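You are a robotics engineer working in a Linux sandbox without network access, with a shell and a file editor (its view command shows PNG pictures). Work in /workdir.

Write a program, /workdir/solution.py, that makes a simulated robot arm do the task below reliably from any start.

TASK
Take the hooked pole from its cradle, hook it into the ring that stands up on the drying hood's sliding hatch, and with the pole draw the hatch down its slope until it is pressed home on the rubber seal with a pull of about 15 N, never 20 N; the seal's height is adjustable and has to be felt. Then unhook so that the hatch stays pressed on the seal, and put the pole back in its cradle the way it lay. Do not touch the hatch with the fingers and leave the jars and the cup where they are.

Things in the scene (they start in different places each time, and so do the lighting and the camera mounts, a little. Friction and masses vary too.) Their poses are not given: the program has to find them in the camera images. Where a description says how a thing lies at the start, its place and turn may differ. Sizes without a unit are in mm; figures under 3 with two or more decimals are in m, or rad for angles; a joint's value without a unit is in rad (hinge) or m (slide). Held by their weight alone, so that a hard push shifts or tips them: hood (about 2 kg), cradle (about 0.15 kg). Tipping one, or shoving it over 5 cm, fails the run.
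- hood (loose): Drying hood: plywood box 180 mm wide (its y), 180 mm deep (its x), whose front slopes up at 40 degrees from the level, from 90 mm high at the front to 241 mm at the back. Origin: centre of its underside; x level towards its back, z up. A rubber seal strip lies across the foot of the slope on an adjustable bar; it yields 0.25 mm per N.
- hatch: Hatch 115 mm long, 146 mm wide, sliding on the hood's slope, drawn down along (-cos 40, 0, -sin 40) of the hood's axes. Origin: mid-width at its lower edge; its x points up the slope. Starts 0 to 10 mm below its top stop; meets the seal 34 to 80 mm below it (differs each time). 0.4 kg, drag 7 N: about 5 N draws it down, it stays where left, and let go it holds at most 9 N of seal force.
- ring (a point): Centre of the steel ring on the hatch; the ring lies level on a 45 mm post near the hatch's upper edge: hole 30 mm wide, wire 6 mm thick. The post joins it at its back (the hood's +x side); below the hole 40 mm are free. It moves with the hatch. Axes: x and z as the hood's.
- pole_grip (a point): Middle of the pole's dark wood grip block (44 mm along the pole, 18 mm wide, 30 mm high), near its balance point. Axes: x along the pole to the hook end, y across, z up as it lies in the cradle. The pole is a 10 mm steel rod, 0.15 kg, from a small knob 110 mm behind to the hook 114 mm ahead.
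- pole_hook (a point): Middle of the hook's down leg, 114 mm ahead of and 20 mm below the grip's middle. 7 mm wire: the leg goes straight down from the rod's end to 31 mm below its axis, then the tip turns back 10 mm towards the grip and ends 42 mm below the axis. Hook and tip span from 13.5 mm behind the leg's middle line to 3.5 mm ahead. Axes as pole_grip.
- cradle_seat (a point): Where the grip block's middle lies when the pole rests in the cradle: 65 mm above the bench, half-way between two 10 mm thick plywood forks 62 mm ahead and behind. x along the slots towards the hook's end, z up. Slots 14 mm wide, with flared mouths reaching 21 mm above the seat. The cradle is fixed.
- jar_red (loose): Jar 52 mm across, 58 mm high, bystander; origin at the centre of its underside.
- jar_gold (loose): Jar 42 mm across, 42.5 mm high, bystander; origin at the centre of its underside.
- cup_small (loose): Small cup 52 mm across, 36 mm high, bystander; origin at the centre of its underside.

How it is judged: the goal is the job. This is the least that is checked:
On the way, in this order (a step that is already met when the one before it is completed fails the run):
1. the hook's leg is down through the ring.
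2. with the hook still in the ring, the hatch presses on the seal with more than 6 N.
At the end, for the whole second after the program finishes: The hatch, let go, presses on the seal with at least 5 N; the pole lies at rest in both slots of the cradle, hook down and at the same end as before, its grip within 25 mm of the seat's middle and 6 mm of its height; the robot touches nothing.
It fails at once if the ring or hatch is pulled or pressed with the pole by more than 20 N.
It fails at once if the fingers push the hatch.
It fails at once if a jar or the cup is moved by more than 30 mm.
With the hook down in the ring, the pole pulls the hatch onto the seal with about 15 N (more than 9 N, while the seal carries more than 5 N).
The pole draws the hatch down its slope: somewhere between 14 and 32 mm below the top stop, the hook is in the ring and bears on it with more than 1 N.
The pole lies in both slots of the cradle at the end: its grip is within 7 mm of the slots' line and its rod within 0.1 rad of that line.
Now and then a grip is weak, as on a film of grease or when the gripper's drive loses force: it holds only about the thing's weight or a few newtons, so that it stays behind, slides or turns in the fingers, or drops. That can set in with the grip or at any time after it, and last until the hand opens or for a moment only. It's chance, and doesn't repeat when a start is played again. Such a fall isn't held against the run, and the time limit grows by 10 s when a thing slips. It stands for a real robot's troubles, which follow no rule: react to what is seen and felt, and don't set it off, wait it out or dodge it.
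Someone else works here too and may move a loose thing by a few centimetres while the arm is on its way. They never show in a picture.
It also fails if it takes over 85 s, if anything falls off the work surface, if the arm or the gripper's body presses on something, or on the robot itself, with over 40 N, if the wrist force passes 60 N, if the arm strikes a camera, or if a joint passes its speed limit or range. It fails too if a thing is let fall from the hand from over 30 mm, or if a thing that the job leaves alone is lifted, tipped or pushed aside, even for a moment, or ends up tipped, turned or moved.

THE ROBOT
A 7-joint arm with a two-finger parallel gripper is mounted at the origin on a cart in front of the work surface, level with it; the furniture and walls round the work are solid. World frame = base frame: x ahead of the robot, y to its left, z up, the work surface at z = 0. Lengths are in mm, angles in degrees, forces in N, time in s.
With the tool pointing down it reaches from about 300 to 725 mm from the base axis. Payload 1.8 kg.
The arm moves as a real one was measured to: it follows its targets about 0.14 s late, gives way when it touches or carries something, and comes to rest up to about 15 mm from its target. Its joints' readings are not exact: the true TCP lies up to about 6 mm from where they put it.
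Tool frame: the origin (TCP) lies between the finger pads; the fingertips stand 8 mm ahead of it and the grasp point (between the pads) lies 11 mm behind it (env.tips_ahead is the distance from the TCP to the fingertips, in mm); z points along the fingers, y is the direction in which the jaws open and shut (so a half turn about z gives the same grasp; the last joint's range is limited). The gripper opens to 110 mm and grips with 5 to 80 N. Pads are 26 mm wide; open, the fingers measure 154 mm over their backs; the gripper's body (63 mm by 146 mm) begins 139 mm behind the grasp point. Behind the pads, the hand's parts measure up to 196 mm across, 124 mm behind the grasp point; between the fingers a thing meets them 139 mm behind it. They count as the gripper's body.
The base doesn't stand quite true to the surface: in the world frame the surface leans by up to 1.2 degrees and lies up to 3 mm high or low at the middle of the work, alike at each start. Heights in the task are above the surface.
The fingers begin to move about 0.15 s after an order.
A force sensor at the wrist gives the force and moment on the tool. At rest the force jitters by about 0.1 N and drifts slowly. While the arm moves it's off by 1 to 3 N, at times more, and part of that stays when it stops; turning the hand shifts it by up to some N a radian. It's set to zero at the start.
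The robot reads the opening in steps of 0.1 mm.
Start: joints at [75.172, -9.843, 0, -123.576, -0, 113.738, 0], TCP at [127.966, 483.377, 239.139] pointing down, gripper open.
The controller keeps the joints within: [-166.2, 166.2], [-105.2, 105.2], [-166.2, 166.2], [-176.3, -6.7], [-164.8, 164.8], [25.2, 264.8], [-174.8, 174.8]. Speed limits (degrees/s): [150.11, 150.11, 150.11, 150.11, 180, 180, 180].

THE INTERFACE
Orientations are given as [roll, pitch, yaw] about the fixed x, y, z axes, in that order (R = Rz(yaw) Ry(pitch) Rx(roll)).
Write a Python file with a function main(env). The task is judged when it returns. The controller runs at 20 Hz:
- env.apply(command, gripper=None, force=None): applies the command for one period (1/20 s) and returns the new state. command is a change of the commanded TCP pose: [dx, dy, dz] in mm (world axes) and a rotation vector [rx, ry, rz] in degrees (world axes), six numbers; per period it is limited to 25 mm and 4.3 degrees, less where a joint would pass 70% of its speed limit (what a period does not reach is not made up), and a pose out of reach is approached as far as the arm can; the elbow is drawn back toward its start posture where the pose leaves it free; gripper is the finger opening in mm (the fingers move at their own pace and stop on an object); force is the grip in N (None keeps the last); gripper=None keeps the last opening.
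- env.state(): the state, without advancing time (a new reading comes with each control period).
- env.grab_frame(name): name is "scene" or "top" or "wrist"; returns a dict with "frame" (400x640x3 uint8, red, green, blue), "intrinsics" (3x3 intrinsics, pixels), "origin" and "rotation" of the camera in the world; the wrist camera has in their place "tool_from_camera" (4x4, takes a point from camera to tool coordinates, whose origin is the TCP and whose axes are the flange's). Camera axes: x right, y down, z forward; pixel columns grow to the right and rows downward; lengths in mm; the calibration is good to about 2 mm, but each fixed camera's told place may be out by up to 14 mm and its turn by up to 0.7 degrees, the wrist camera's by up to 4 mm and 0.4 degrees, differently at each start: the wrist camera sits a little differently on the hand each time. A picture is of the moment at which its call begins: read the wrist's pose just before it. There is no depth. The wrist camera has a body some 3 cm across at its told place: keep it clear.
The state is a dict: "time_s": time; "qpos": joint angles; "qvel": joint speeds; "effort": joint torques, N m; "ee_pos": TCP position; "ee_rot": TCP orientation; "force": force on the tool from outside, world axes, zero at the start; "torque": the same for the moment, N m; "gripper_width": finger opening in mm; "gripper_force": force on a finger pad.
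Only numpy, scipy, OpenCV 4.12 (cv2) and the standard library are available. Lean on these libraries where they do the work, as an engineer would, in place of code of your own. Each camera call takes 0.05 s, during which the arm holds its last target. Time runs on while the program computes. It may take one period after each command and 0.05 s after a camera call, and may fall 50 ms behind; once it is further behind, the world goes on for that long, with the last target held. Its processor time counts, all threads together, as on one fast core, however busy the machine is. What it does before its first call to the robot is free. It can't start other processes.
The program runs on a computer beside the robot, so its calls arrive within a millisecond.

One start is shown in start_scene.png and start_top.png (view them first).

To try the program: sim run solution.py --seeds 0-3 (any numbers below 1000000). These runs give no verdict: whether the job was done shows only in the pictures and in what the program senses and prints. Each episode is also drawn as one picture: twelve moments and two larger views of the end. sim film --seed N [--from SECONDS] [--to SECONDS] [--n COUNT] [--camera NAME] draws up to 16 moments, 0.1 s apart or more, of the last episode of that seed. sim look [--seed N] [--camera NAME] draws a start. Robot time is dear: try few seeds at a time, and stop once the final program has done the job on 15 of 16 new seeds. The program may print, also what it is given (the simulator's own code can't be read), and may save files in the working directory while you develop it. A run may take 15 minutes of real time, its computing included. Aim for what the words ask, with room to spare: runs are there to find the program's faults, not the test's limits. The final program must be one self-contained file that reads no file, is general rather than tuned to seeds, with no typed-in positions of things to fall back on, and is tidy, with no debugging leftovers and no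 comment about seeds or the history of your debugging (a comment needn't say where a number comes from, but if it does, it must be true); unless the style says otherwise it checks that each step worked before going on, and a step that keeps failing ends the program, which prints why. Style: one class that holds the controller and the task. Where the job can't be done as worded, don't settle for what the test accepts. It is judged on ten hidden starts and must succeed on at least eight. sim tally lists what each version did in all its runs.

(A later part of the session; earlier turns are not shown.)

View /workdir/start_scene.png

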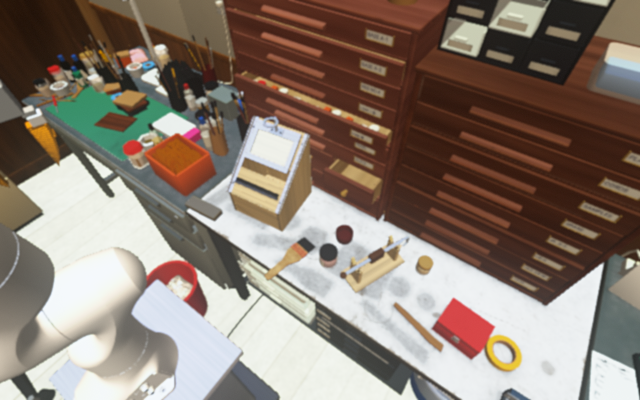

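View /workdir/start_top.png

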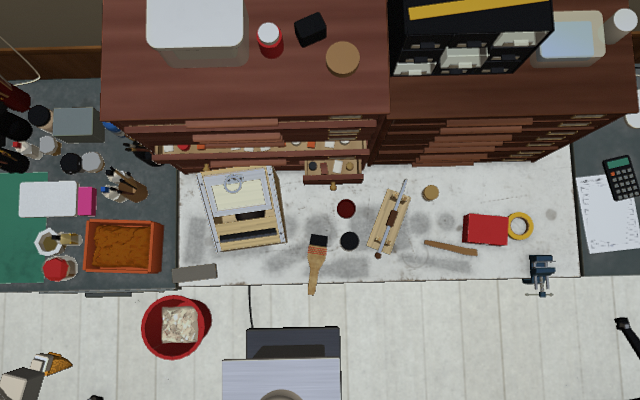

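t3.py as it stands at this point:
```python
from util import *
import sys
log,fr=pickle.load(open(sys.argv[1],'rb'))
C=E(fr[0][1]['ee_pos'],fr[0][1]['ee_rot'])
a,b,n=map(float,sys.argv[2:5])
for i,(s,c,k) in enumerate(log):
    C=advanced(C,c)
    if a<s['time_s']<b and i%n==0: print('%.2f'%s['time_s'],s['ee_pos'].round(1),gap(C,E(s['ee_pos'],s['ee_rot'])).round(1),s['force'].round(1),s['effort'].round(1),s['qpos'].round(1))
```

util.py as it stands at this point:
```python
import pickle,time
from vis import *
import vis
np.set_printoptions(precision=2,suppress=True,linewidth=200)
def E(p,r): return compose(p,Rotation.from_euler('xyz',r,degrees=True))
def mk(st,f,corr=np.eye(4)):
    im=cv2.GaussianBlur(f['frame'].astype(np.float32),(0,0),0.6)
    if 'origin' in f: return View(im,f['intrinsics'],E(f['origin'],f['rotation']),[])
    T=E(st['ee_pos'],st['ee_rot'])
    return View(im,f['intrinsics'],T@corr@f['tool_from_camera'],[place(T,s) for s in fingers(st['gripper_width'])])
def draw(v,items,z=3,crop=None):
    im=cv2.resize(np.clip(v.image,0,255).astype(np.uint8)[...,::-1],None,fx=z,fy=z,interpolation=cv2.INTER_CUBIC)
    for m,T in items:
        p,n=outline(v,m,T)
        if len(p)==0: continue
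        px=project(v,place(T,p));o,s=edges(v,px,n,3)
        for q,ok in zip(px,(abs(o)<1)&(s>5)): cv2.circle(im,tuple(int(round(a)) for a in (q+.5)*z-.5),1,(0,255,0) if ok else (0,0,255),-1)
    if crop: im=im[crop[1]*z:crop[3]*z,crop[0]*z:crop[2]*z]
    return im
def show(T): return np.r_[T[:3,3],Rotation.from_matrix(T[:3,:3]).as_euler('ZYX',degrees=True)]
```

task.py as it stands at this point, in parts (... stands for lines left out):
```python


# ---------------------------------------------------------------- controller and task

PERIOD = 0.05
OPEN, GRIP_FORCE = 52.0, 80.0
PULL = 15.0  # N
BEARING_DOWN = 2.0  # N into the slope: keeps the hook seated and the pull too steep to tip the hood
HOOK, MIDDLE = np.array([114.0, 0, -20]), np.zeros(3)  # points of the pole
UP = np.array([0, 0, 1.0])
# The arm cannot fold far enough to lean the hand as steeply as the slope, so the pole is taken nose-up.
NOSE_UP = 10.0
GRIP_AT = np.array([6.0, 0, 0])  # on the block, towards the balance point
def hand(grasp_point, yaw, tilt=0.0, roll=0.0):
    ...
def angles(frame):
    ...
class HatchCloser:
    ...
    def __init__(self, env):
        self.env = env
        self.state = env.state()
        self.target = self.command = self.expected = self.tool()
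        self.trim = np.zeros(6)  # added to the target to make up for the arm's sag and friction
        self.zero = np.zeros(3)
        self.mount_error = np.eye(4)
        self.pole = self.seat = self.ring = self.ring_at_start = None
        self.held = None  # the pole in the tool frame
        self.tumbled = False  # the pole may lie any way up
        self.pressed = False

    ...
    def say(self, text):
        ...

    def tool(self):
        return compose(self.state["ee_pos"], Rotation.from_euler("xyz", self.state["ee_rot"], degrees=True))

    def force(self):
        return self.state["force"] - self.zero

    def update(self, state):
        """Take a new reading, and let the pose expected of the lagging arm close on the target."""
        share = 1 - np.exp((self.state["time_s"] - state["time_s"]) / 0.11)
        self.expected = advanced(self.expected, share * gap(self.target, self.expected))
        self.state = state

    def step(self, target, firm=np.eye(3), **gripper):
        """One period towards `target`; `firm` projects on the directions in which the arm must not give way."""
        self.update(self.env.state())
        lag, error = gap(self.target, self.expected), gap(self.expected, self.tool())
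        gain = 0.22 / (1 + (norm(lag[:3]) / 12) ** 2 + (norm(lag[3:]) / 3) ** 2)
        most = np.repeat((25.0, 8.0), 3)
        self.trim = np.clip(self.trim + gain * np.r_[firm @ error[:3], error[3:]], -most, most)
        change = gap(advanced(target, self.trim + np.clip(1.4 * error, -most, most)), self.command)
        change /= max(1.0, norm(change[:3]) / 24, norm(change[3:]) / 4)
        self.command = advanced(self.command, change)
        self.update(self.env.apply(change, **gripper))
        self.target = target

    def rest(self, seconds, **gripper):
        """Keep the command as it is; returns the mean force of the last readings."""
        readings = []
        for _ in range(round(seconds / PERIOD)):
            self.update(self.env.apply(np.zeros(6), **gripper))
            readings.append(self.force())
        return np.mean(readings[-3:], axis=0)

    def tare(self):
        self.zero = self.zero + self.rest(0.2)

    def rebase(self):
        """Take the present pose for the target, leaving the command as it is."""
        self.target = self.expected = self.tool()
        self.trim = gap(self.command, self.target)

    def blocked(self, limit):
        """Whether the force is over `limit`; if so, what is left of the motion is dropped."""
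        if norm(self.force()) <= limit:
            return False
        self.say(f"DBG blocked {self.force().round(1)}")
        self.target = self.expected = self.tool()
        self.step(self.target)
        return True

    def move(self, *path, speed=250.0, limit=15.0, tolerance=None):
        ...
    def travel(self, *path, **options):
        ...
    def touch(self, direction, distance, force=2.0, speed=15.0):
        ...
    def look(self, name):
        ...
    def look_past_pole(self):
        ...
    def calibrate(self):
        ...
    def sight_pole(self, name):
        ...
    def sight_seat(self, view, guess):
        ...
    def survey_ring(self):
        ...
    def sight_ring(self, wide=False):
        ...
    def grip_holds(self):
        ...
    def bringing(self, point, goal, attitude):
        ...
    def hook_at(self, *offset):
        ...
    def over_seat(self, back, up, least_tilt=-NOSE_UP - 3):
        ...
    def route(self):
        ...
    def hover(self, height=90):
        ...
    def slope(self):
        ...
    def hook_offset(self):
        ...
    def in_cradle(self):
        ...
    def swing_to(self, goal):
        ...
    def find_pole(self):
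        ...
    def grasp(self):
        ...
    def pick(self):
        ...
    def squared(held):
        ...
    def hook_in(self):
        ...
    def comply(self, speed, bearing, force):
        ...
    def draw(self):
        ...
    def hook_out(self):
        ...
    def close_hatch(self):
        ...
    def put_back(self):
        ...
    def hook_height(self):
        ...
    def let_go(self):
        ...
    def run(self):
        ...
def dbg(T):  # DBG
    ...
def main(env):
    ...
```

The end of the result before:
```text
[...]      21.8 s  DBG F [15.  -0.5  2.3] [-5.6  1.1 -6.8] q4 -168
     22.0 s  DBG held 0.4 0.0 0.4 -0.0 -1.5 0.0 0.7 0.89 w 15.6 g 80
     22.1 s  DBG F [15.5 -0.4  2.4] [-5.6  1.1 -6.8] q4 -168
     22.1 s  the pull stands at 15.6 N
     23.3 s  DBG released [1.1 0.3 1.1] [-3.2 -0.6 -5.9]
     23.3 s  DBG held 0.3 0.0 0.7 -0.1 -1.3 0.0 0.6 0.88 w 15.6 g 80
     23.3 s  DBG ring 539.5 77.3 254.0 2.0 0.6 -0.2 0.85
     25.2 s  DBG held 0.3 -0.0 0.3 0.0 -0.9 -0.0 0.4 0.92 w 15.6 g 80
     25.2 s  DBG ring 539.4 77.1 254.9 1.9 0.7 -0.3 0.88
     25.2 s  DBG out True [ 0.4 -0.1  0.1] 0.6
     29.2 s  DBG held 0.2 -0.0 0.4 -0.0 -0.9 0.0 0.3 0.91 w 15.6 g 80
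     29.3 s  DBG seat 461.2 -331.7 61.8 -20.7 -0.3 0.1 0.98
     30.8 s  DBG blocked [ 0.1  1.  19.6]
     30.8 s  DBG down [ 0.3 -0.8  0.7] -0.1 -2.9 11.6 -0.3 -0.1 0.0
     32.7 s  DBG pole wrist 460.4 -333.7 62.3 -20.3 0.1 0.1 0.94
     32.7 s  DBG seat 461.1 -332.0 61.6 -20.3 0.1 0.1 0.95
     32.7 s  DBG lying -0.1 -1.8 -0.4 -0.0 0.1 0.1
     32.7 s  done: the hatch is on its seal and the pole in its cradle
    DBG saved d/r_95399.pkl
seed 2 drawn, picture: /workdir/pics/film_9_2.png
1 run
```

```bash
cd /workdir; python3 t3.py d/r_95399.pkl 5 8.8 2 | cut -c1-170;echo; python3 t3.py d/r_95399.pkl 28.8 31.6 1 | cut -c1-170; sim film --seed 2 --from 6.3 --to 8.5 --n 12 --camera wrist
```

```text
5.02 [ 475.2 -326.3   97.9] [-8.7 -3.1 -1.6 -0.3  0.9 -0.1] [-0.4  0.3 -0.7] [ -3.3 -42.3  -4.8  22.7  -0.4   1.9   0.3] [ -16.2   21.   -19.2 -105.2    5.3  115.4  -17.6
5.12 [ 473.3 -325.3   96. ] [-6.7 -9.6  3.  -0.7  0.2 -1.2] [-0.  -0.2 -0.9] [ -4.  -43.3  -5.2  23.5  -0.3   2.2   0.4] [ -16.6   21.   -18.6 -105.4    4.8  115.4  -17.5
5.22 [ 471.3 -327.7   95.5] [-2.3 -6.9  5.  -0.7 -0.3 -1.2] [-0.2 -0.4 -1.1] [ -2.8 -44.   -3.9  24.   -0.3   2.5   0.4] [ -17.2   21.   -18.2 -105.4    4.6  115.4  -17.3
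5.37 [ 469.7 -330.6   94.9] [ 3.4  1.6  5.8 -0.9 -0.2 -0.3] [-1.  -0.6 -0.3] [ -0.5 -44.4  -1.9  24.3  -0.3   2.4   0.4] [ -18.2   21.   -17.6 -105.4    4.4  115.5  -17.2
5.47 [ 471.4 -329.1   94.4] [ 1.2  1.2  4.4 -0.9 -0.2 -0.6] [-0.6 -0.7 -0. ] [ -1.8 -44.5  -2.9  23.7  -0.3   2.4   0.5] [ -18.5   21.   -16.9 -105.4    4.1  115.6  -17. 
5.57 [ 473.9 -326.2   93.9] [-6.  -5.3  0.2 -0.7 -0.3 -0.9] [-0.3  0.9  0.3] [ -4.1 -43.7  -4.7  22.6  -0.4   2.4   0.4] [ -18.7   21.   -16.2 -105.4    3.8  115.7  -16.4
5.67 [ 474.4 -326.1   92.4] [-11.9  -8.6  -6.6  -0.5  -0.1  -1. ] [0.8 0.2 0.1] [ -4.7 -42.6  -4.9  21.6  -0.4   2.4   0.4] [ -19.1   21.   -15.7 -105.6    3.6  116.1  -1
5.77 [ 470.9 -329.    88. ] [ -9.6  -2.8 -11.   -0.4   0.2  -0.6] [ 0.3 -1.3  1.5] [ -2.4 -41.9  -2.9  21.8  -0.3   2.3   0.2] [ -19.9   21.   -15.3 -106.2    3.4  116.9 
5.87 [ 466.2 -330.2   81.3] [ -0.6   3.5 -11.1  -0.5   0.1   0.2] [-1.4 -2.8  0.1] [ -0.3 -41.8  -1.1  22.7  -0.3   2.5   0.1] [ -20.7   21.   -14.7 -107.2    3.2  117.9 
5.97 [ 465.1 -327.4   74.2] [ 3.4  1.  -9.5 -0.8  0.   0. ] [-1.8  0.  -0.1] [ -1.2 -42.2  -1.9  23.   -0.2   2.6   0.4] [ -21.2   21.2  -14.  -108.     3.1  118.8  -16.2
6.07 [ 467.4 -323.9   67.8] [-2.4 -7.1 -7.9 -0.9  0.1 -0.9] [-0.9  0.4  0.7] [ -3.7 -42.6  -3.9  22.5  -0.4   2.4   0.4] [ -21.4   21.6  -13.3 -108.4    3.   119.7  -16. 
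6.17 [ 468.2 -323.3   62.4] [ -8.6 -11.2  -6.2  -0.6   0.1  -1.1] [0.5 0.6 0.4] [ -4.7 -43.   -4.5  22.1  -0.3   2.4   0.4] [ -21.6   22.   -12.9 -108.6    2.8  120.3  -1
6.27 [ 465.4 -326.1   57.7] [-6.6 -6.9 -3.5 -0.5 -0.1 -0.7] [ 0.1 -1.7 -0.2] [ -2.9 -43.5  -3.   22.2  -0.4   2.5   0.2] [ -22.2   22.3  -12.6 -108.8    2.7  120.9  -15.7
6.37 [ 462.1 -328.7   54.5] [ 0.9  0.9 -0.6 -0.5 -0.2  0.2] [-0.9  0.  -0.5] [ -0.6 -43.7  -1.1  22.6  -0.3   2.5   0.1] [ -22.9   22.4  -12.2 -109.2    2.6  121.3  -15.7
6.47 [ 462.2 -327.9   53.2] [ 4.   3.   0.9 -0.7 -0.2  0.3] [-0.6 -0.2  0.1] [ -0.8 -43.7  -1.2  22.5  -0.3   2.5   0.3] [ -23.4   22.4  -11.7 -109.3    2.4  121.5  -15.7
6.57 [ 465.2 -324.3   52.9] [-1.5 -3.7  0.9 -0.8 -0.  -0.7] [ 0.8  0.1 -0.5] [ -3.2 -43.6  -3.1  22.3  -0.3   2.5   0.4] [ -23.5   22.4  -11.1 -109.3    2.3  121.6  -15.6
6.67 [ 466.6 -322.4   52.7] [ -7.4 -11.2   0.9  -0.8   0.   -1.2] [ 0.1  0.5 -0.2] [ -4.8 -43.5  -4.2  22.1  -0.4   2.4   0.3] [ -23.5   22.4  -10.8 -109.3    2.   121.7 
6.77 [ 464.9 -324.8   52.6] [-6.3 -9.9  0.8 -0.6 -0.1 -0.9] [ 1.3  0.7 -0.4] [ -3.6 -43.6  -3.1  22.1  -0.4   2.4   0.2] [ -23.9   22.4  -10.6 -109.3    1.9  121.7  -15.1
6.87 [ 462.3 -328.6   52.5] [-2.3 -4.   0.9 -0.5 -0.2 -0.3] [-0.  -0.4  0.8] [ -1.5 -43.6  -1.3  22.2  -0.3   2.5   0.1] [ -24.5   22.4  -10.4 -109.3    1.8  121.7  -15.1
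6.97 [ 461.  -330.4   52.3] [-1.  -2.2  1.1 -0.6 -0.2 -0.1] [-0.4 -0.5  0. ] [ -1.6 -43.8  -1.4  22.2  -0.3   2.4   0.2] [ -25.1   22.4  -10.1 -109.3    1.6  121.7  -15.1
7.07 [ 461.2 -330.2   52.1] [-1.2 -2.4  1.3 -0.6 -0.1 -0.2] [-0.1  2.4 -0.4] [ -2.2 -43.8  -1.9  22.3  -0.4   2.4   0.3] [ -25.4   22.4   -9.7 -109.3    1.5  121.7  -15.1
7.17 [ 462.  -329.2   51.7] [-2.  -3.4  1.6 -0.6 -0.1 -0.5] [ 0.1 -0.4 -1.2] [ -2.7 -44.   -2.2  22.4  -0.2   2.4   0.4] [ -25.6   22.4   -9.4 -109.3    1.4  121.8  -15.1
7.27 [ 462.  -329.1   51.5] [-2.  -3.6  1.8 -0.6 -0.1 -0.6] [-0.7 -0.2  2.3] [ -2.5 -44.   -1.8  22.3  -0.3   2.4   0.3] [ -25.8   22.4   -9.1 -109.4    1.3  121.8  -15.1
7.37 [ 461.9 -329.    51.5] [-1.9 -3.6  1.9 -0.7 -0.1 -0.6] [-0.8  0.1  3.5] [ -2.5 -44.   -1.7  22.3  -0.3   2.5   0.3] [ -26.1   22.4   -8.9 -109.4    1.2  121.8  -15.1
7.52 [ 461.9 -329.    51.5] [-2.  -3.6  2.2 -0.7 -0.1 -0.6] [-0.6  0.1  3.2] [ -2.4 -44.   -1.7  22.4  -0.4   2.4   0.3] [ -26.4   22.4   -8.5 -109.4    1.1  121.8  -15. 
7.62 [ 462.  -329.    51.5] [-2.3 -3.5  4.4 -0.7 -0.1 -0.6] [-0.5 -0.1  2.4] [ -2.4 -44.5  -1.6  22.6  -0.4   2.4   0.3] [ -26.6   22.4   -8.4 -109.4    1.   121.8  -14.9
7.72 [ 462.  -329.1   51.6] [-3.1 -3.1  9.6 -0.7 -0.1 -0.6] [-0.3 -0.1 -0.1] [ -2.6 -45.8  -1.8  23.2  -0.3   2.2   0.4] [ -26.8   22.4   -8.1 -109.4    0.9  121.8  -14.8
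7.82 [ 462.1 -329.3   52. ] [-4.8 -2.2 18.4 -0.6 -0.  -0.7] [-0.7  0.  -1.9] [ -2.7 -47.7  -1.8  24.2  -0.3   1.9   0.4] [ -27.    22.3   -7.9 -109.4    0.7  121.8  -14.8
7.92 [ 462.1 -329.5   54.7] [-8.2 -0.2 27.6 -0.5  0.2 -0.8] [-0.2 -0.8 -2.4] [ -2.6 -49.   -1.8  24.9  -0.3   1.7   0.4] [ -27.2   22.    -7.7 -109.4    0.6  121.6  -14.8
8.02 [ 460.3 -328.8   62.3] [-10.    0.6  29.4  -0.6   0.   -0.8] [-0.1 -0.2 -1.7] [ -2.6 -48.2  -1.7  24.5  -0.3   1.9   0.4] [ -27.3   21.2   -7.6 -109.4    0.4  120.7 
8.12 [ 458.7 -328.4   73.3] [-11.6   1.3  20.6  -0.7  -0.1  -0.7] [0.5 0.  0. ] [ -2.6 -45.4  -1.6  22.6  -0.4   1.8   0.4] [ -27.5   20.    -7.4 -109.4    0.2  119.5  -1
8.22 [ 457.7 -328.6   82.9] [-16.1   4.5   8.6  -0.4   0.5  -0.7] [-0.2 -0.9 -0.4] [ -2.5 -42.8  -1.3  21.1  -0.3   1.5   0.4] [ -27.7   18.8   -7.3 -109.6    0.   118.9 
8.32 [ 454.2 -327.3   86.7] [-16.7   5.7   4.6  -0.2   0.9  -0.7] [ 0.1 -0.2 -0.7] [ -2.3 -42.6  -1.1  21.8  -0.4   1.6   0.4] [ -28.    18.    -7.1 -110.3   -0.2  118.7 
8.42 [ 449.2 -324.6   86.1] [-10.2   2.   10.7  -0.5   0.4  -0.7] [ 0.1 -0.6 -1.8] [ -2.3 -44.4  -1.   23.7  -0.4   1.9   0.4] [ -28.2   17.5   -6.9 -111.1   -0.3  118.7 
8.52 [ 447.2 -323.3   86. ] [-6.4 -0.6 14.4 -0.8 -0.  -0.7] [-0.4 -0.5 -1.9] [ -2.4 -45.3  -1.1  24.1  -0.3   1.9   0.4] [ -28.3   17.2   -6.7 -111.4   -0.5  118.6  -14.5
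8.62 [ 448.  -323.4   87.8] [-7.2 -0.5 12.6 -0.7  0.1 -0.7] [-0.3 -0.6 -2.3] [ -2.5 -44.3  -1.2  23.5  -0.3   1.7   0.3] [ -28.4   17.    -6.6 -111.4   -0.5  118.6  -14.4

28.84 [ 451.5 -319.6   82.9] [  6.2 -15.2  34.7  -1.2  -1.7  -0.9] [ 0.4  0.3 -4.8] [ -3.2 -49.5  -4.5  29.   -0.3   2.6   0.3] [ -17.5   19.1  -17.9 -110.1    3.7  117.6
28.89 [ 452.4 -322.9   84.9] [ 5.5 -8.3 38.6 -0.9 -1.4 -0.5] [-1.2  0.7 -4.7] [ -1.9 -49.   -3.3  28.   -0.3   2.    0.2] [ -17.9   19.1  -17.7 -109.8    3.7  117.6  -16.
28.94 [ 454.4 -326.4   89.8] [ 2.7 -0.  33.4 -0.5 -0.8 -0.2] [-0.3 -0.7 -2.7] [ -0.8 -47.2  -2.1  26.1  -0.2   1.7   0.2] [ -18.3   18.9  -17.5 -109.3    3.6  117.4  -16.
28.99 [ 456.4 -328.2   96. ] [-2.   7.5 21.7 -0.1  0.1 -0. ] [ 0.8 -1.3  0.5] [ -0.4 -44.3  -1.4  23.9  -0.3   1.5   0.3] [ -18.6   18.5  -17.3 -108.8    3.4  116.9  -16.
29.04 [ 457.7 -327.8  101.6] [-6.5 11.   7.4  0.1  0.8 -0.2] [ 0.7 -2.7  0.7] [ -0.7 -41.2  -1.4  22.2  -0.3   1.4   0.4] [ -18.9   18.   -17.  -108.6    3.3  116.4  -16.
29.09 [ 458.2 -325.6  105.2] [-9.6  9.4 -5.3 -0.   1.3 -0.5] [-0.2 -1.3  0.4] [ -1.5 -39.1  -1.8  20.7  -0.3   1.6   0.4] [ -19.    17.6  -16.6 -108.6    3.1  116.   -16.
29.14 [ 458.4 -322.8  105.9] [-11.4   4.1 -13.   -0.2   1.4  -0.8] [ 0.  -0.3  1.2] [ -2.6 -38.3  -2.7  20.3  -0.4   1.7   0.4] [ -19.1   17.4  -16.2 -108.7    3.   115.8
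29.19 [ 457.6 -320.   103.9] [-11.6  -2.4 -14.2  -0.4   1.2  -0.9] [ 0.6 -0.6  0.8] [ -3.7 -38.9  -3.7  21.4  -0.4   2.3   0.4] [ -19.3   17.4  -15.8 -109.     2.8  115.9
29.24 [ 455.5 -317.6  100.3] [-9.  -9.3 -9.5 -0.7  0.5 -0.9] [ 0.4 -0.3  0.7] [ -4.4 -40.1  -4.4  23.   -0.4   2.5   0.4] [ -19.4   17.5  -15.5 -109.4    2.7  116.   -15.
29.52 [ 446.9 -321.3   86.6] [-0.5 -5.6  4.3 -0.8 -0.2 -0.4] [ 0.  -0.3 -1.7] [ -1.8 -42.5  -2.2  23.8  -0.3   2.4   0.2] [ -20.6   18.3  -14.9 -110.3    2.3  117.1  -15.
29.57 [ 446.5 -322.    86.4] [-0.1 -4.9  4.4 -0.8 -0.2 -0.3] [-0.4 -0.3 -1.2] [ -1.9 -42.4  -2.1  23.7  -0.3   2.4   0.2] [ -20.7   18.3  -14.9 -110.3    2.3  117.1  -15.
29.62 [ 446.5 -322.4   86.4] [-0.  -4.5  4.4 -0.8 -0.2 -0.3] [-0.1 -0.4 -1.8] [ -2.1 -42.4  -2.3  23.7  -0.3   2.4   0.3] [ -20.8   18.3  -14.7 -110.3    2.3  117.2  -15.
29.67 [ 446.5 -322.4   86.3] [-0.1 -4.5  4.5 -0.8 -0.2 -0.4] [-0.4 -0.4 -1.3] [ -2.3 -42.5  -2.4  23.7  -0.3   2.4   0.3] [ -21.    18.3  -14.6 -110.3    2.2  117.2  -15.
29.72 [ 446.8 -322.2   86.2] [12.6 -2.4 24.6 -1.1 -1.3  0.2] [-1.3 -0.1 -2.1] [ -1.5 -45.   -1.8  25.9  -0.3   2.5   0.2] [ -21.2   18.3  -14.4 -110.3    2.2  117.2  -15.
29.77 [ 448.8 -321.9   87.2] [16.7 -2.7 32.2 -1.2 -1.7  0.3] [-2.5 -0.2 -3.8] [ -0.8 -47.9  -1.3  28.   -0.3   2.4   0.3] [ -21.3   18.3  -14.1 -110.1    2.1  117.2  -15.
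29.82 [ 453.4 -321.9   90.3] [11.3 -4.1 29.1 -1.1 -1.2 -0.1] [-1.3 -0.3 -4.8] [ -1.8 -47.   -2.2  26.9  -0.2   1.9   0.4] [ -21.4   18.2  -13.8 -109.7    2.1  117.2  -15.
29.87 [ 458.9 -321.9   94.8] [ 0.8 -5.5 20.6 -0.7 -0.1 -0.7] [-0.5 -1.4 -2.5] [ -3.3 -44.7  -3.3  24.7  -0.4   1.5   0.5] [ -21.5   18.1  -13.5 -109.2    2.1  117.1  -15.
29.92 [ 462.7 -321.9   99.3] [-10.   -7.5   8.7  -0.3   1.   -1.3] [ 0.2 -1.  -1.9] [ -4.6 -42.3  -4.2  22.8  -0.5   1.3   0.4] [ -21.5   17.9  -13.2 -108.7    2.1  116.8
29.97 [ 463.8 -322.   102.1] [-16.   -9.9  -2.9   0.    1.6  -1.5] [ 0.6 -0.1  1. ] [ -5.2 -40.4  -4.5  21.9  -0.5   1.4   0.4] [ -21.7   17.8  -13.  -108.4    2.   116.5
30.02 [ 462.3 -322.8  102.4] [-15.1 -11.9 -10.8   0.1   1.7  -1.4] [ 0.1 -0.1 -0.5] [ -4.9 -39.3  -4.2  22.   -0.4   1.6   0.3] [ -21.9   17.8  -12.9 -108.4    1.9  116.3
30.07 [ 459.5 -324.3  100.7] [ -8.7 -12.6 -13.9  -0.    1.3  -1.1] [ 0.8  0.1 -1.2] [ -3.6 -39.   -3.1  22.3  -0.4   1.9   0.2] [ -22.3   17.9  -12.8 -108.4    1.8  116.2
30.12 [ 456.5 -326.4   97.7] [  0.8 -11.8 -13.2  -0.3   0.8  -0.5] [-0.7 -1.1 -0.2] [ -2.  -39.8  -1.7  23.5  -0.3   2.4   0. ] [ -22.7   18.2  -12.6 -108.4    1.8  116.2
30.17 [ 454.1 -328.3   93.6] [ 10.3 -10.   -9.9  -0.6   0.2   0.2] [-2.3 -0.2 -0.7] [ -0.5 -41.1  -0.5  25.2  -0.2   2.7  -0. ] [ -23.2   18.7  -12.4 -108.4    1.8  116.4
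30.22 [ 453.6 -329.9   89.2] [17.2 -8.  -4.7 -0.9 -0.3  0.7] [-2.4 -0.  -2.3] [  0.3 -42.7  -0.   26.2  -0.2   2.7  -0.1] [ -23.6   19.2  -12.2 -108.4    1.8  116.7  -15.
30.27 [ 455.2 -330.8   85.2] [19.1 -6.5  0.5 -0.9 -0.4  0.9] [-1.7 -1.3 -2.2] [  0.2 -44.   -0.3  26.5  -0.2   2.6  -0. ] [ -23.9   19.7  -11.8 -108.2    1.8  117.1  -15.
30.32 [ 458.5 -330.9   82.2] [15.9 -6.3  4.  -0.9 -0.3  0.7] [ 0.2 -1.4 -3. ] [ -0.9 -44.9  -1.2  26.2  -0.3   2.5   0.1] [ -24.1   20.2  -11.5 -107.8    1.8  117.5  -15.
30.37 [ 462.2 -330.1   80.3] [ 9.2 -7.9  4.8 -0.8 -0.1  0.1] [-0.1 -1.  -2.2] [ -2.5 -45.1  -2.6  25.4  -0.3   2.4   0.2] [ -24.2   20.7  -11.1 -107.4    1.8  117.6  -15.
30.42 [ 465.3 -329.    79.2] [  1.5 -10.9   2.8  -0.8   0.   -0.5] [ 1.2 -0.  -2.2] [ -4.1 -44.7  -3.8  24.6  -0.4   2.3   0.4] [ -24.2   21.   -10.9 -107.1    1.8  117.6
30.47 [ 467.  -328.3   78.3] [ -4.7 -14.   -0.8  -0.8   0.1  -1.1] [ 0.9 -0.1 -1.4] [ -5.2 -44.   -4.6  23.9  -0.4   2.4   0.4] [ -24.2   21.2  -10.7 -106.9    1.8  117.7
30.52 [ 467.2 -328.6   77.3] [ -7.7 -15.6  -4.9  -0.8   0.2  -1.4] [ 0.6  1.  -0.9] [ -5.3 -43.1  -4.5  23.1  -0.5   2.4   0.4] [ -24.3   21.4  -10.6 -106.9    1.7  117.8
30.57 [ 466.2 -330.3   76. ] [ -7.4 -14.2  -8.5  -0.8   0.2  -1.3] [ 0.4  0.2 -1.6] [ -4.4 -42.5  -3.7  22.3  -0.4   2.5   0.3] [ -24.6   21.5  -10.5 -106.9    1.7  117.9
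30.62 [ 464.8 -333.    73.9] [ -5.   -9.6 -10.8  -0.7   0.1  -0.9] [-0.8 -0.1 -0.9] [ -2.8 -42.3  -2.3  22.1  -0.3   2.4   0.2] [ -24.9   21.7  -10.5 -106.9    1.7  118.2
30.67 [ 463.3 -335.7   71. ] [ -1.6  -3.2 -10.9  -0.5   0.1  -0.3] [-1.1 -1.  -0.4] [ -1.2 -42.6  -1.   22.2  -0.3   2.3   0.2] [ -25.2   21.9  -10.4 -107.     1.6  118.6
30.72 [ 462.1 -337.3   67.4] [ 1.7  2.6 -8.5 -0.4  0.1  0.2] [-2.1 -1.8 -0.8] [ -0.  -43.5  -0.   22.6  -0.2   2.4   0.1] [ -25.6   22.2  -10.2 -107.2    1.6  119.   -15.
30.77 [ 461.6 -337.2   63.7] [ 4.2  5.6 -4.1 -0.4  0.   0.4] [-0.2  0.6 18.2] [  0.3 -44.4   0.1  23.   -0.3   2.4   0.2] [ -25.8   22.5  -10.  -107.3    1.5  119.4  -15.
30.82 [ 462.7 -335.4   62.8] [-1.2 -7.1  4.7 -0.7  0.1 -0.6] [ 0.  -1.2 -0.7] [ -2.4 -44.1  -2.4  23.   -0.3   2.3   0.4] [ -25.9   22.6   -9.7 -107.3    1.5  119.4  -15.
30.87 [ 463.7 -333.7   62.4] [-2.2 -8.7  5.1 -0.7  0.1 -0.7] [ 0.2  0.3 -1.7] [ -4.4 -45.1  -3.9  23.9  -0.4   2.3   0.4] [ -26.    22.6   -9.4 -107.3    1.5  119.4  -15.
30.92 [ 464.  -333.1   62.3] [-2.6 -9.3  5.2 -0.7  0.1 -0.8] [ 0.5 -0.3 -1.2] [ -4.  -45.   -3.3  23.9  -0.4   2.2   0.4] [ -26.    22.6   -9.3 -107.3    1.4  119.4  -15.
30.97 [ 463.8 -333.4   62.3] [-2.4 -9.1  5.2 -0.7  0.1 -0.8] [-0.4 -0.5 -1.2] [ -3.6 -45.   -2.8  24.   -0.4   2.3   0.4] [ -26.1   22.6   -9.2 -107.3    1.4  119.4  -15.
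31.02 [ 463.3 -334.1   62.3] [-1.8 -8.4  5.2 -0.7  0.1 -0.8] [-0.1 -0.6  0.2] [ -3.  -45.1  -2.3  24.1  -0.3   2.3   0.4] [ -26.2   22.6   -9.2 -107.3    1.3  119.4  -15.
31.07 [ 462.6 -335.    62.2] [-1.2 -7.5  5.3 -0.7  0.  -0.7] [ 0.  -0.1 -0.6] [ -2.6 -45.   -2.   24.   -0.3   2.2   0.3] [ -26.4   22.6   -9.1 -107.3    1.2  119.4  -15.
31.12 [ 462.  -335.9   62.2] [-0.5 -6.6  5.3 -0.7  0.  -0.7] [ 0.1 -0.7 -0. ] [ -2.3 -45.1  -1.7  24.   -0.3   2.3   0.3] [ -26.6   22.6   -9.  -107.3    1.2  119.4  -15.
31.17 [ 461.4 -336.6   62.1] [ 0.1 -5.9  5.4 -0.7  0.  -0.6] [-0.2 -0.6 -0.1] [ -2.2 -45.2  -1.6  24.1  -0.3   2.3   0.4] [ -26.8   22.6   -8.9 -107.3    1.1  119.4  -15.
31.22 [ 461.  -337.    62.1] [ 0.4 -5.4  5.4 -0.7  0.  -0.6] [-0.3 -0.5 -0.2] [ -2.1 -45.2  -1.5  24.1  -0.3   2.3   0.4] [ -26.9   22.6   -8.8 -107.3    1.   119.4  -15.
31.27 [ 460.8 -337.3   62. ] [ 0.7 -5.2  5.5 -0.7  0.  -0.6] [ 0.  -0.3 -0.3] [ -2.2 -45.2  -1.6  24.   -0.3   2.3   0.3] [ -27.1   22.6   -8.6 -107.3    1.   119.4  -15.
31.32 [ 460.7 -337.3   61.9] [ 1.  -5.3  6.2 -0.7  0.  -0.6] [-0.2 -0.6 -0. ] [ -2.3 -45.3  -1.6  24.2  -0.3   2.3   0.4] [ -27.2   22.6   -8.5 -107.3    0.9  119.4  -15.
31.37 [ 460.8 -337.3   61.9] [ 1.6 -5.5  7.7 -0.7  0.  -0.7] [-0.2 -0.1 -0. ] [ -2.4 -45.5  -1.7  24.3  -0.4   2.3   0.4] [ -27.3   22.6   -8.4 -107.3    0.9  119.4  -15.
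31.42 [ 461.2 -337.3   62.1] [ 2.  -5.9  9.9 -0.7  0.1 -0.8] [-0.7 -0.4  0.1] [ -2.4 -45.8  -1.7  24.6  -0.3   2.1   0.4] [ -27.4   22.6   -8.2 -107.3    0.8  119.4  -15.
31.47 [ 462.  -337.6   62.7] [ 1.9 -6.2 12.9 -0.7  0.2 -0.8] [-0.5 -0.1 -0.6] [ -2.4 -46.1  -1.7  24.8  -0.3   1.9   0.4] [ -27.5   22.6   -8.1 -107.2    0.8  119.4  -15.
31.52 [ 463.3 -338.1   63.7] [ 1.1 -6.  16.3 -0.5  0.4 -0.8] [-0.2 -0.  -0.8] [ -2.6 -46.6  -1.8  25.   -0.3   1.7   0.4] [ -27.6   22.6   -8.  -107.     0.7  119.4  -15.
31.57 [ 464.3 -338.5   65.5] [-0.  -5.6 19.7 -0.3  0.6 -0.8] [-0.8 -0.7 -0.8] [ -2.7 -47.2  -1.9  25.2  -0.3   1.6   0.4] [ -27.7   22.6   -7.9 -106.7    0.7  119.1  -15.
picture: /workdir/pics/part_0_2.png
```

```bash
cd /workdir; cat > idn.py <<'E'
from util import *
def load(n):
    log,fr=pickle.load(open(n,'rb'));C=E(fr[0][1]['ee_pos'],fr[0][1]['ee_rot']);t=[];u=[];x=[]
    for s,c,k in log:
        C=advanced(C,c);t.append(s['time_s']);u.append(C[:3,3]);x.append(s['ee_pos'])
    return np.array(t),np.array(u),np.array(x)
def sim(p,t,u,x0,v0):
    m,b,f,bias,d=p;dt=.005;ts=np.arange(t[0],t[-1],dt);x=x0;v=v0;o=[]
    tt=np.c_[t-.05,t-1e-4].ravel();uu=np.c_[np.r_[u[0],u[:-1]],u].ravel()
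    U=np.interp(ts-d,tt,uu)
    for a in U:
        F=a-x+bias-b*v
        v2=v+dt*F/m;v=np.sign(v2)*max(0,abs(v2)-dt*f/m);x+=v*dt;o.append(x)
    return np.interp(t,ts,o)
for n,a,b in (('d/r_95399.pkl',3.6,8.6),('d/r_95399.pkl',27.5,30.7),('d/r_95399.pkl',11,15),('d/r_99898.pkl',4,9),('d/r_99898.pkl',14,19)):
    t,u,x=load(n);k=(t>a)&(t<b);t,u,x=t[k],u[k],x[k]
    r=x.mean(0)*[1,1,0];r/=norm(r)
    for nm,ax in (('rad',r),('tan',np.cross([0,0,1],r)),('z',np.array([0,0,1]))):
        X=x@ax;f=least_squares(lambda p:sim(p,t,u@ax,X[0],(X[1]-X[0])/.05)-X,[.015,.15,2,0,.0],bounds=([.002,.02,0,-20,-.03],[.1,.5,10,20,.15]),x_scale=[.01,.1,2,2,.03],diff_step=1e-3)
        print(a,nm,np.round(f.x,4).tolist(),np.std(f.fun).round(2))
E
python3 idn.py
```

```text
3.6 rad [0.0039, 0.2684, 0.1002, -1.0143, 0.15] 1.31
3.6 tan [0.002, 0.0569, 2.8825, 2.9156, 0.1] 1.54
3.6 z [0.0081, 0.1096, 3.5486, -5.3757, 0.0851] 1.19
27.5 rad [0.0021, 0.202, 1.9345, -0.3851, 0.1151] 2.59
27.5 tan [0.0099, 0.0342, 3.9438, 4.1744, 0.052] 1.8
27.5 z [0.014, 0.1421, 3.3866, -7.2568, 0.053] 1.8
11 rad [0.033, 0.1001, 5.2277, -3.5666, -0.03] 1.13
11 tan [0.0062, 0.1186, 0.0, -1.8843, 0.0612] 0.89
11 z [0.0061, 0.1251, 2.5924, -8.503, 0.0993] 1.06
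4 rad [0.023, 0.2729, 2.4175, -2.4699, -0.03] 1.2
4 tan [0.0058, 0.042, 3.6641, 1.1976, 0.0286] 0.88
4 z [0.0193, 0.1345, 5.0513, -2.7516, -0.0169] 1.0
14 rad [0.002, 0.1685, 4.1031, -2.252, 0.0947] 1.28
14 tan [0.0112, 0.02, 4.3399, -2.2426, -0.03] 3.24
14 z [0.0242, 0.2614, 1.436, -9.7081, 0.0203] 1.56
```

```bash
cd /workdir; cat > tune.py <<'E'
import numpy as np, itertools
from scipy.optimize import differential_evolution
PL=np.array(list(itertools.product((.007,.014,.026),(.08,.12,.17),(.8,4),(0,2),(1,-1))));m,b,f,d,sg=PL.T
def ref(D,v):
    T=abs(D)/v;n=int((T+min(.5,.2+T/2))/.05);p=np.minimum(10,np.minimum(np.arange(1,n+1),np.arange(n,0,-1)));return np.r_[D*np.cumsum(p)/p.sum(),np.full(22,D)],n
def run(P,show=False):
    kp,kd,ki,a1,a2=P;cost=0
    for D,v in ((45,70),(0.01,70),(100,250)):
        r,n=ref(D,v);x=np.zeros(len(m));V=x*0;tr=x*0;e1=e2=0;tg=0;ep=x*0;up=x*0;out=[]
        for k,rk in enumerate(r):
            e=e2-x;tr=tr+ki*e/(1+((tg-e2)/15)**2);u=rk+tr+kp*e+kd*(e-ep);ep=e
            for j in range(5):
                U=np.where(j<d+1,up,u);v2=V+.01*(U-x+sg*5*min(1,k/n)-b*V)/m;V=np.sign(v2)*np.maximum(0,abs(v2)-.01*f/m);x=x+V*.01
            up=u;tg=rk;e1+=a1*(tg-e1);e2+=a2*(e1-e2);out.append(x-D)
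        out=np.array(out);c=np.mean(out[n+5:]**2,0);cost+=c.mean()+.2*c.max()+.3*np.mean(np.maximum(out,0).max(0)**2)
        if show: print(np.abs(out[n::3]).max(1).round(1),np.abs(out[n::3]).mean(1).round(1),out.max())
    return cost
for P in ((1.4,0,.22,1,.37),(0,0,.14,1,.33)): print(P,run(P,True))
r=differential_evolution(run,[(0,2),(0,4),(0,.5),(.2,1),(.2,1)],maxiter=15,popsize=8,seed=0,polish=False);print(r.x,r.fun);run(r.x,True)
E
python3 tune.py
```

```text
[4.2 2.4 2.8 2.7 2.  2.  1.7 1.7] [1.2 0.9 0.8 0.6 0.6 0.5 0.4 0.4] 2.800268110617594
[2.  2.7 2.2 1.1 0.9 0.7 1.4 0.8] [0.7 1.4 1.1 0.7 0.6 0.5 0.5 0.5] 2.854914600496461
[12.4 13.  21.2  5.6 25.1  8.  29.6 17.1] [4.5 2.7 3.7 1.5 3.  1.4 2.6 1.9] 25.070782832997025
(1.4, 0, 0.22, 1, 0.37) 124.87616655234777
[10.9  9.8  9.  10.7  7.2  6.3  6.5  7.6] [3.4 2.9 2.5 2.4 2.1 1.5 1.4 1.3] 11.196885357616651
[2.3 4.2 4.8 4.1 2.7 1.4 2.2 1.9] [0.8 2.  2.4 2.  1.3 0.8 0.7 0.7] 4.799025457505249
[28.3 31.9 18.7 27.9 38.8 26.  12.7 30.6] [7.8 9.7 6.1 6.5 7.5 6.  3.3 4.1] 33.708340009729085
(0, 0, 0.14, 1, 0.33) 292.44495399910835
[1.85610424 2.22996632 0.37492499 0.38291544 0.51645622] 2.619144439553212
[2.9 1.8 1.6 1.  0.9 0.6 0.6 0.6] [1.4 0.7 0.6 0.4 0.2 0.2 0.1 0.1] 0.6128115445506666
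[1.6 2.  1.2 0.7 0.6 0.6 0.6 0.6] [0.6 0.9 0.7 0.5 0.4 0.3 0.3 0.3] 1.990679881333279
[8.  5.  4.3 2.9 2.  1.9 2.6 2.1] [4.  2.  1.4 0.8 0.6 0.4 0.3 0.3] 2.5619640298837396
```

```bash
cd /workdir; python3 - <<'E'
s=open('task.py').read()
a=s.index('    def update(');b=s.index('    def rest(')
s=s[:a]+'''    def update(self, state):
        """Take a new reading, and let the pose expected of the lagging arm close on the target."""
        for _ in range(round((state["time_s"] - self.state["time_s"]) / PERIOD)):
            self.leading = advanced(self.leading, 0.4 * gap(self.target, self.leading))
            self.expected = advanced(self.expected, 0.5 * gap(self.leading, self.expected))
            self.last_error = self.error
        self.state = state
        self.error = gap(self.expected, self.tool())

    def step(self, target, firm=np.eye(3), **gripper):
        """One period towards `target`; `firm` projects on the directions in which the arm must not give way."""
        self.update(self.env.state())
        lag = gap(self.target, self.expected)
        learning = KI / (1 + (norm(lag[:3]) / 15) ** 2 + (norm(lag[3:]) / 3) ** 2)
        most = np.repeat((25.0, 8.0), 3)
        self.trim = np.clip(self.trim + learning * np.r_[firm @ self.error[:3], self.error[3:]], -most, most)
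        feedback = np.clip(KP * self.error + KD * (self.error - self.last_error), -most, most)
        change = gap(advanced(target, self.trim + feedback), self.command)
        change /= max(1.0, norm(change[:3]) / 24, norm(change[3:]) / 4)
        self.command, self.target = advanced(self.command, change), target
        self.update(self.env.apply(change, **gripper))

'''+s[b:]
s=s.replace('''        self.target = self.expected = self.tool()
        self.trim = gap(self.command, self.target)
''','''        self.stay()
        self.trim = gap(self.command, self.target)
''').replace('''        self.target = self.expected = self.tool()
        self.step(self.target)''','''        self.stay()
        self.step(self.target)''').replace('''    def rebase(self):
        """Take the present pose for the target, leaving the command as it is."""''','''    def stay(self):
        """Take the present pose for the target."""
        self.target = self.leading = self.expected = self.tool()
        self.error = self.last_error = np.zeros(6)

    def rebase(self):
        """Stay, with the command left as it is."""''').replace("self.target = self.command = self.expected = self.tool()","self.stay()\n        self.command = self.target")
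s=s.replace("PERIOD = 0.05\n","PERIOD = 0.05\nKP, KD, KI = np.repeat([(1.2, 1.0), (1.8, 0.5), (0.25, 0.22)], 3, axis=1)  # per period, for position and turn\n")
open('task.py','w').write(s)
E
cat vis.py task.py > p3.py; cat >> p3.py <<'E'

def main(env):
    global KP,KD,KI
    t=HatchCloser(env)
    B=hand((470,-300,200),-10);t.swing_to(B)
    for g in ([(1.2,1),(1.8,.5),(.25,.22)],[(1.8,1),(2.2,.5),(.35,.22)],[(1.2,1),(3,1),(.25,.22)],[(.7,.7),(1.5,.5),(.17,.17)],[(1.2,.5),(2.2,.2),(.25,.15)],[(1.8,1.5),(3.2,1.5),(.3,.25)]):
        KP,KD,KI=np.repeat(g,3,axis=1);print(g)
        for G,v in ((hand((490,-305,165),-10,-10),120),(hand((483,-304,120),-10,-10),70),(hand((440,-200,230),0,10),250),(B,250)):
            t.move(G,speed=v);e=[];f=[]
            for i in range(22):
                t.step(G);g=gap(G,t.tool());e.append((norm(g[:3]),norm(g[3:])));f.append(t.force())
            e=np.array(e)[1::2];print('  ',' '.join('%.1f'%x for x in e[:,0]),'|',' '.join('%.1f'%x for x in e[:,1]),'| Fsd',np.std(f[8:],0).round(1))
E
sim run p3.py --seeds 2
```

```text
seed 2: ran (53.35 s)
  peaks (forces smoothed over 0.04 s; joint_speed as a share of its limit): {'wrist_N': 2.42, 'joint_speed': 0.41}
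  printed:
    [(1.2, 1), (1.8, 0.5), (0.25, 0.22)]
       5.3 4.7 5.2 3.4 3.7 3.5 2.8 2.4 1.8 1.1 0.4 | 0.7 0.4 0.3 0.3 0.6 0.6 0.5 0.4 0.3 0.3 0.3 | Fsd [0.3 0.2 0.3]
       1.5 1.1 0.8 0.8 0.7 0.6 0.5 0.6 0.6 0.7 0.7 | 0.1 0.1 0.0 0.0 0.0 0.0 0.0 0.0 0.0 0.0 0.0 | Fsd [0.2 0.1 0.1]
       4.3 3.3 2.7 2.1 1.3 1.1 0.8 0.7 0.6 0.6 0.6 | 0.9 0.6 0.4 0.3 0.2 0.2 0.1 0.1 0.0 0.0 0.0 | Fsd [0.1 0.1 0.1]
       4.0 3.2 2.2 1.6 1.1 0.7 0.6 0.7 0.5 0.4 0.5 | 1.0 0.7 0.5 0.3 0.3 0.2 0.1 0.1 0.1 0.1 0.1 | Fsd [0.2 0.2 0.2]
    [(1.8, 1), (2.2, 0.5), (0.35, 0.22)]
       2.6 2.9 2.8 1.9 1.8 1.7 1.2 0.8 0.8 0.8 0.7 | 0.2 0.2 0.2 0.1 0.1 0.1 0.1 0.2 0.2 0.2 0.2 | Fsd [0.1 0.2 0.2]
       1.5 1.0 0.9 0.8 0.6 0.5 0.5 0.5 0.5 0.5 0.5 | 0.1 0.1 0.1 0.1 0.1 0.1 0.1 0.1 0.1 0.1 0.1 | Fsd [0.1 0.1 0.1]
       2.2 2.4 4.5 3.5 0.4 0.8 1.1 0.5 0.5 0.5 0.7 | 0.8 0.5 0.5 0.4 0.2 0.2 0.2 0.2 0.1 0.1 0.2 | Fsd [0.3 0.3 0.5]
       3.7 4.0 2.6 3.1 1.1 1.1 0.9 0.7 0.7 0.7 0.7 | 1.1 0.7 0.5 0.5 0.3 0.2 0.2 0.1 0.1 0.1 0.1 | Fsd [0.3 0.2 0.3]
    [(1.2, 1), (3, 1), (0.25, 0.22)]
       1.9 2.4 1.4 1.4 1.4 1.0 1.0 1.0 1.0 1.0 1.0 | 0.4 0.3 0.1 0.1 0.1 0.1 0.0 0.0 0.0 0.0 0.0 | Fsd [0.1 0.2 0.2]
       0.9 0.7 0.4 0.3 0.3 0.3 0.3 0.3 0.3 0.3 0.2 | 0.1 0.1 0.1 0.1 0.1 0.1 0.1 0.1 0.1 0.1 0.1 | Fsd [0.1 0.1 0.1]
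       3.2 4.0 3.2 2.0 2.2 2.0 1.5 1.4 1.5 1.3 1.3 | 0.9 0.6 0.5 0.3 0.3 0.2 0.1 0.1 0.1 0.1 0.1 | Fsd [0.3 0.2 0.3]
       5.5 3.7 2.5 2.9 1.8 1.2 0.8 0.6 0.5 0.5 0.5 | 1.2 0.8 0.5 0.5 0.3 0.2 0.2 0.1 0.1 0.1 0.0 | Fsd [0.2 0.2 0.2]
    [(0.7, 0.7), (1.5, 0.5), (0.17, 0.17)]
       5.1 5.4 4.4 4.4 3.9 3.7 3.4 3.1 3.0 3.0 3.0 | 0.3 0.2 0.2 0.1 0.2 0.1 0.1 0.1 0.1 0.0 0.0 | Fsd [0.2 0.2 0.1]
       2.7 2.1 1.9 1.8 1.7 1.5 1.4 1.3 1.3 1.2 1.2 | 0.1 0.1 0.1 0.1 0.1 0.1 0.1 0.1 0.1 0.1 0.1 | Fsd [0.1 0.1 0.1]
       4.7 3.6 3.2 2.9 2.2 1.7 1.4 1.1 1.0 0.8 0.7 | 1.0 0.8 0.6 0.5 0.3 0.3 0.2 0.2 0.1 0.1 0.1 | Fsd [0.1 0.2 0.1]
       6.4 5.0 3.8 3.1 2.4 1.7 1.2 0.8 0.5 0.3 0.2 | 1.3 1.0 0.7 0.5 0.4 0.3 0.2 0.2 0.1 0.1 0.1 | Fsd [0.2 0.1 0.1]
    [(1.2, 0.5), (2.2, 0.2), (0.25, 0.15)]
       3.0 2.8 3.0 2.8 2.6 2.6 2.5 2.4 2.4 2.0 1.0 | 0.3 0.2 0.2 0.2 0.1 0.1 0.1 0.1 0.1 0.1 0.1 | Fsd [0.2 0.2 0.2]
       1.6 1.0 1.0 0.9 0.8 0.7 0.6 0.5 0.5 0.5 0.5 | 0.1 0.1 0.1 0.1 0.1 0.1 0.1 0.1 0.1 0.1 0.1 | Fsd [0.1 0.2 0.1]
       3.5 2.1 3.0 2.8 2.0 1.8 1.8 1.6 1.4 1.4 1.4 | 1.2 0.9 0.7 0.6 0.4 0.3 0.3 0.2 0.2 0.1 0.1 | Fsd [0.2 0.3 0.1]
       4.3 3.9 2.4 1.6 1.1 0.8 0.8 0.7 0.6 0.6 0.6 | 1.5 1.1 0.8 0.6 0.5 0.4 0.3 0.2 0.2 0.1 0.1 | Fsd [0.1 0.2 0.1]
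    [(1.8, 1.5), (3.2, 1.5), (0.3, 0.25)]
       1.5 0.8 1.0 1.2 0.5 0.4 0.3 0.3 0.3 0.3 0.2 | 0.4 0.2 0.1 0.1 0.1 0.1 0.1 0.1 0.1 0.1 0.1 | Fsd [0.1 0.2 0.2]
       0.7 0.8 0.7 0.7 0.7 0.6 0.6 0.6 0.6 0.6 0.6 | 0.1 0.1 0.1 0.1 0.1 0.1 0.1 0.1 0.1 0.1 0.1 | Fsd [0.1 0.2 0.2]
       2.9 5.4 1.8 0.9 2.1 1.6 1.1 1.1 1.3 1.0 1.0 | 0.8 0.7 0.4 0.3 0.3 0.2 0.1 0.1 0.1 0.1 0.1 | Fsd [0.2 0.5 0.3]
       5.2 2.4 1.3 1.8 1.4 0.6 0.6 0.4 0.3 0.2 0.2 | 1.0 0.6 0.4 0.3 0.3 0.2 0.2 0.1 0.1 0.1 0.1 | Fsd [0.2 0.2 0.2]
seed 2 drawn, picture: /workdir/pics/film_10_2.png
1 run
```

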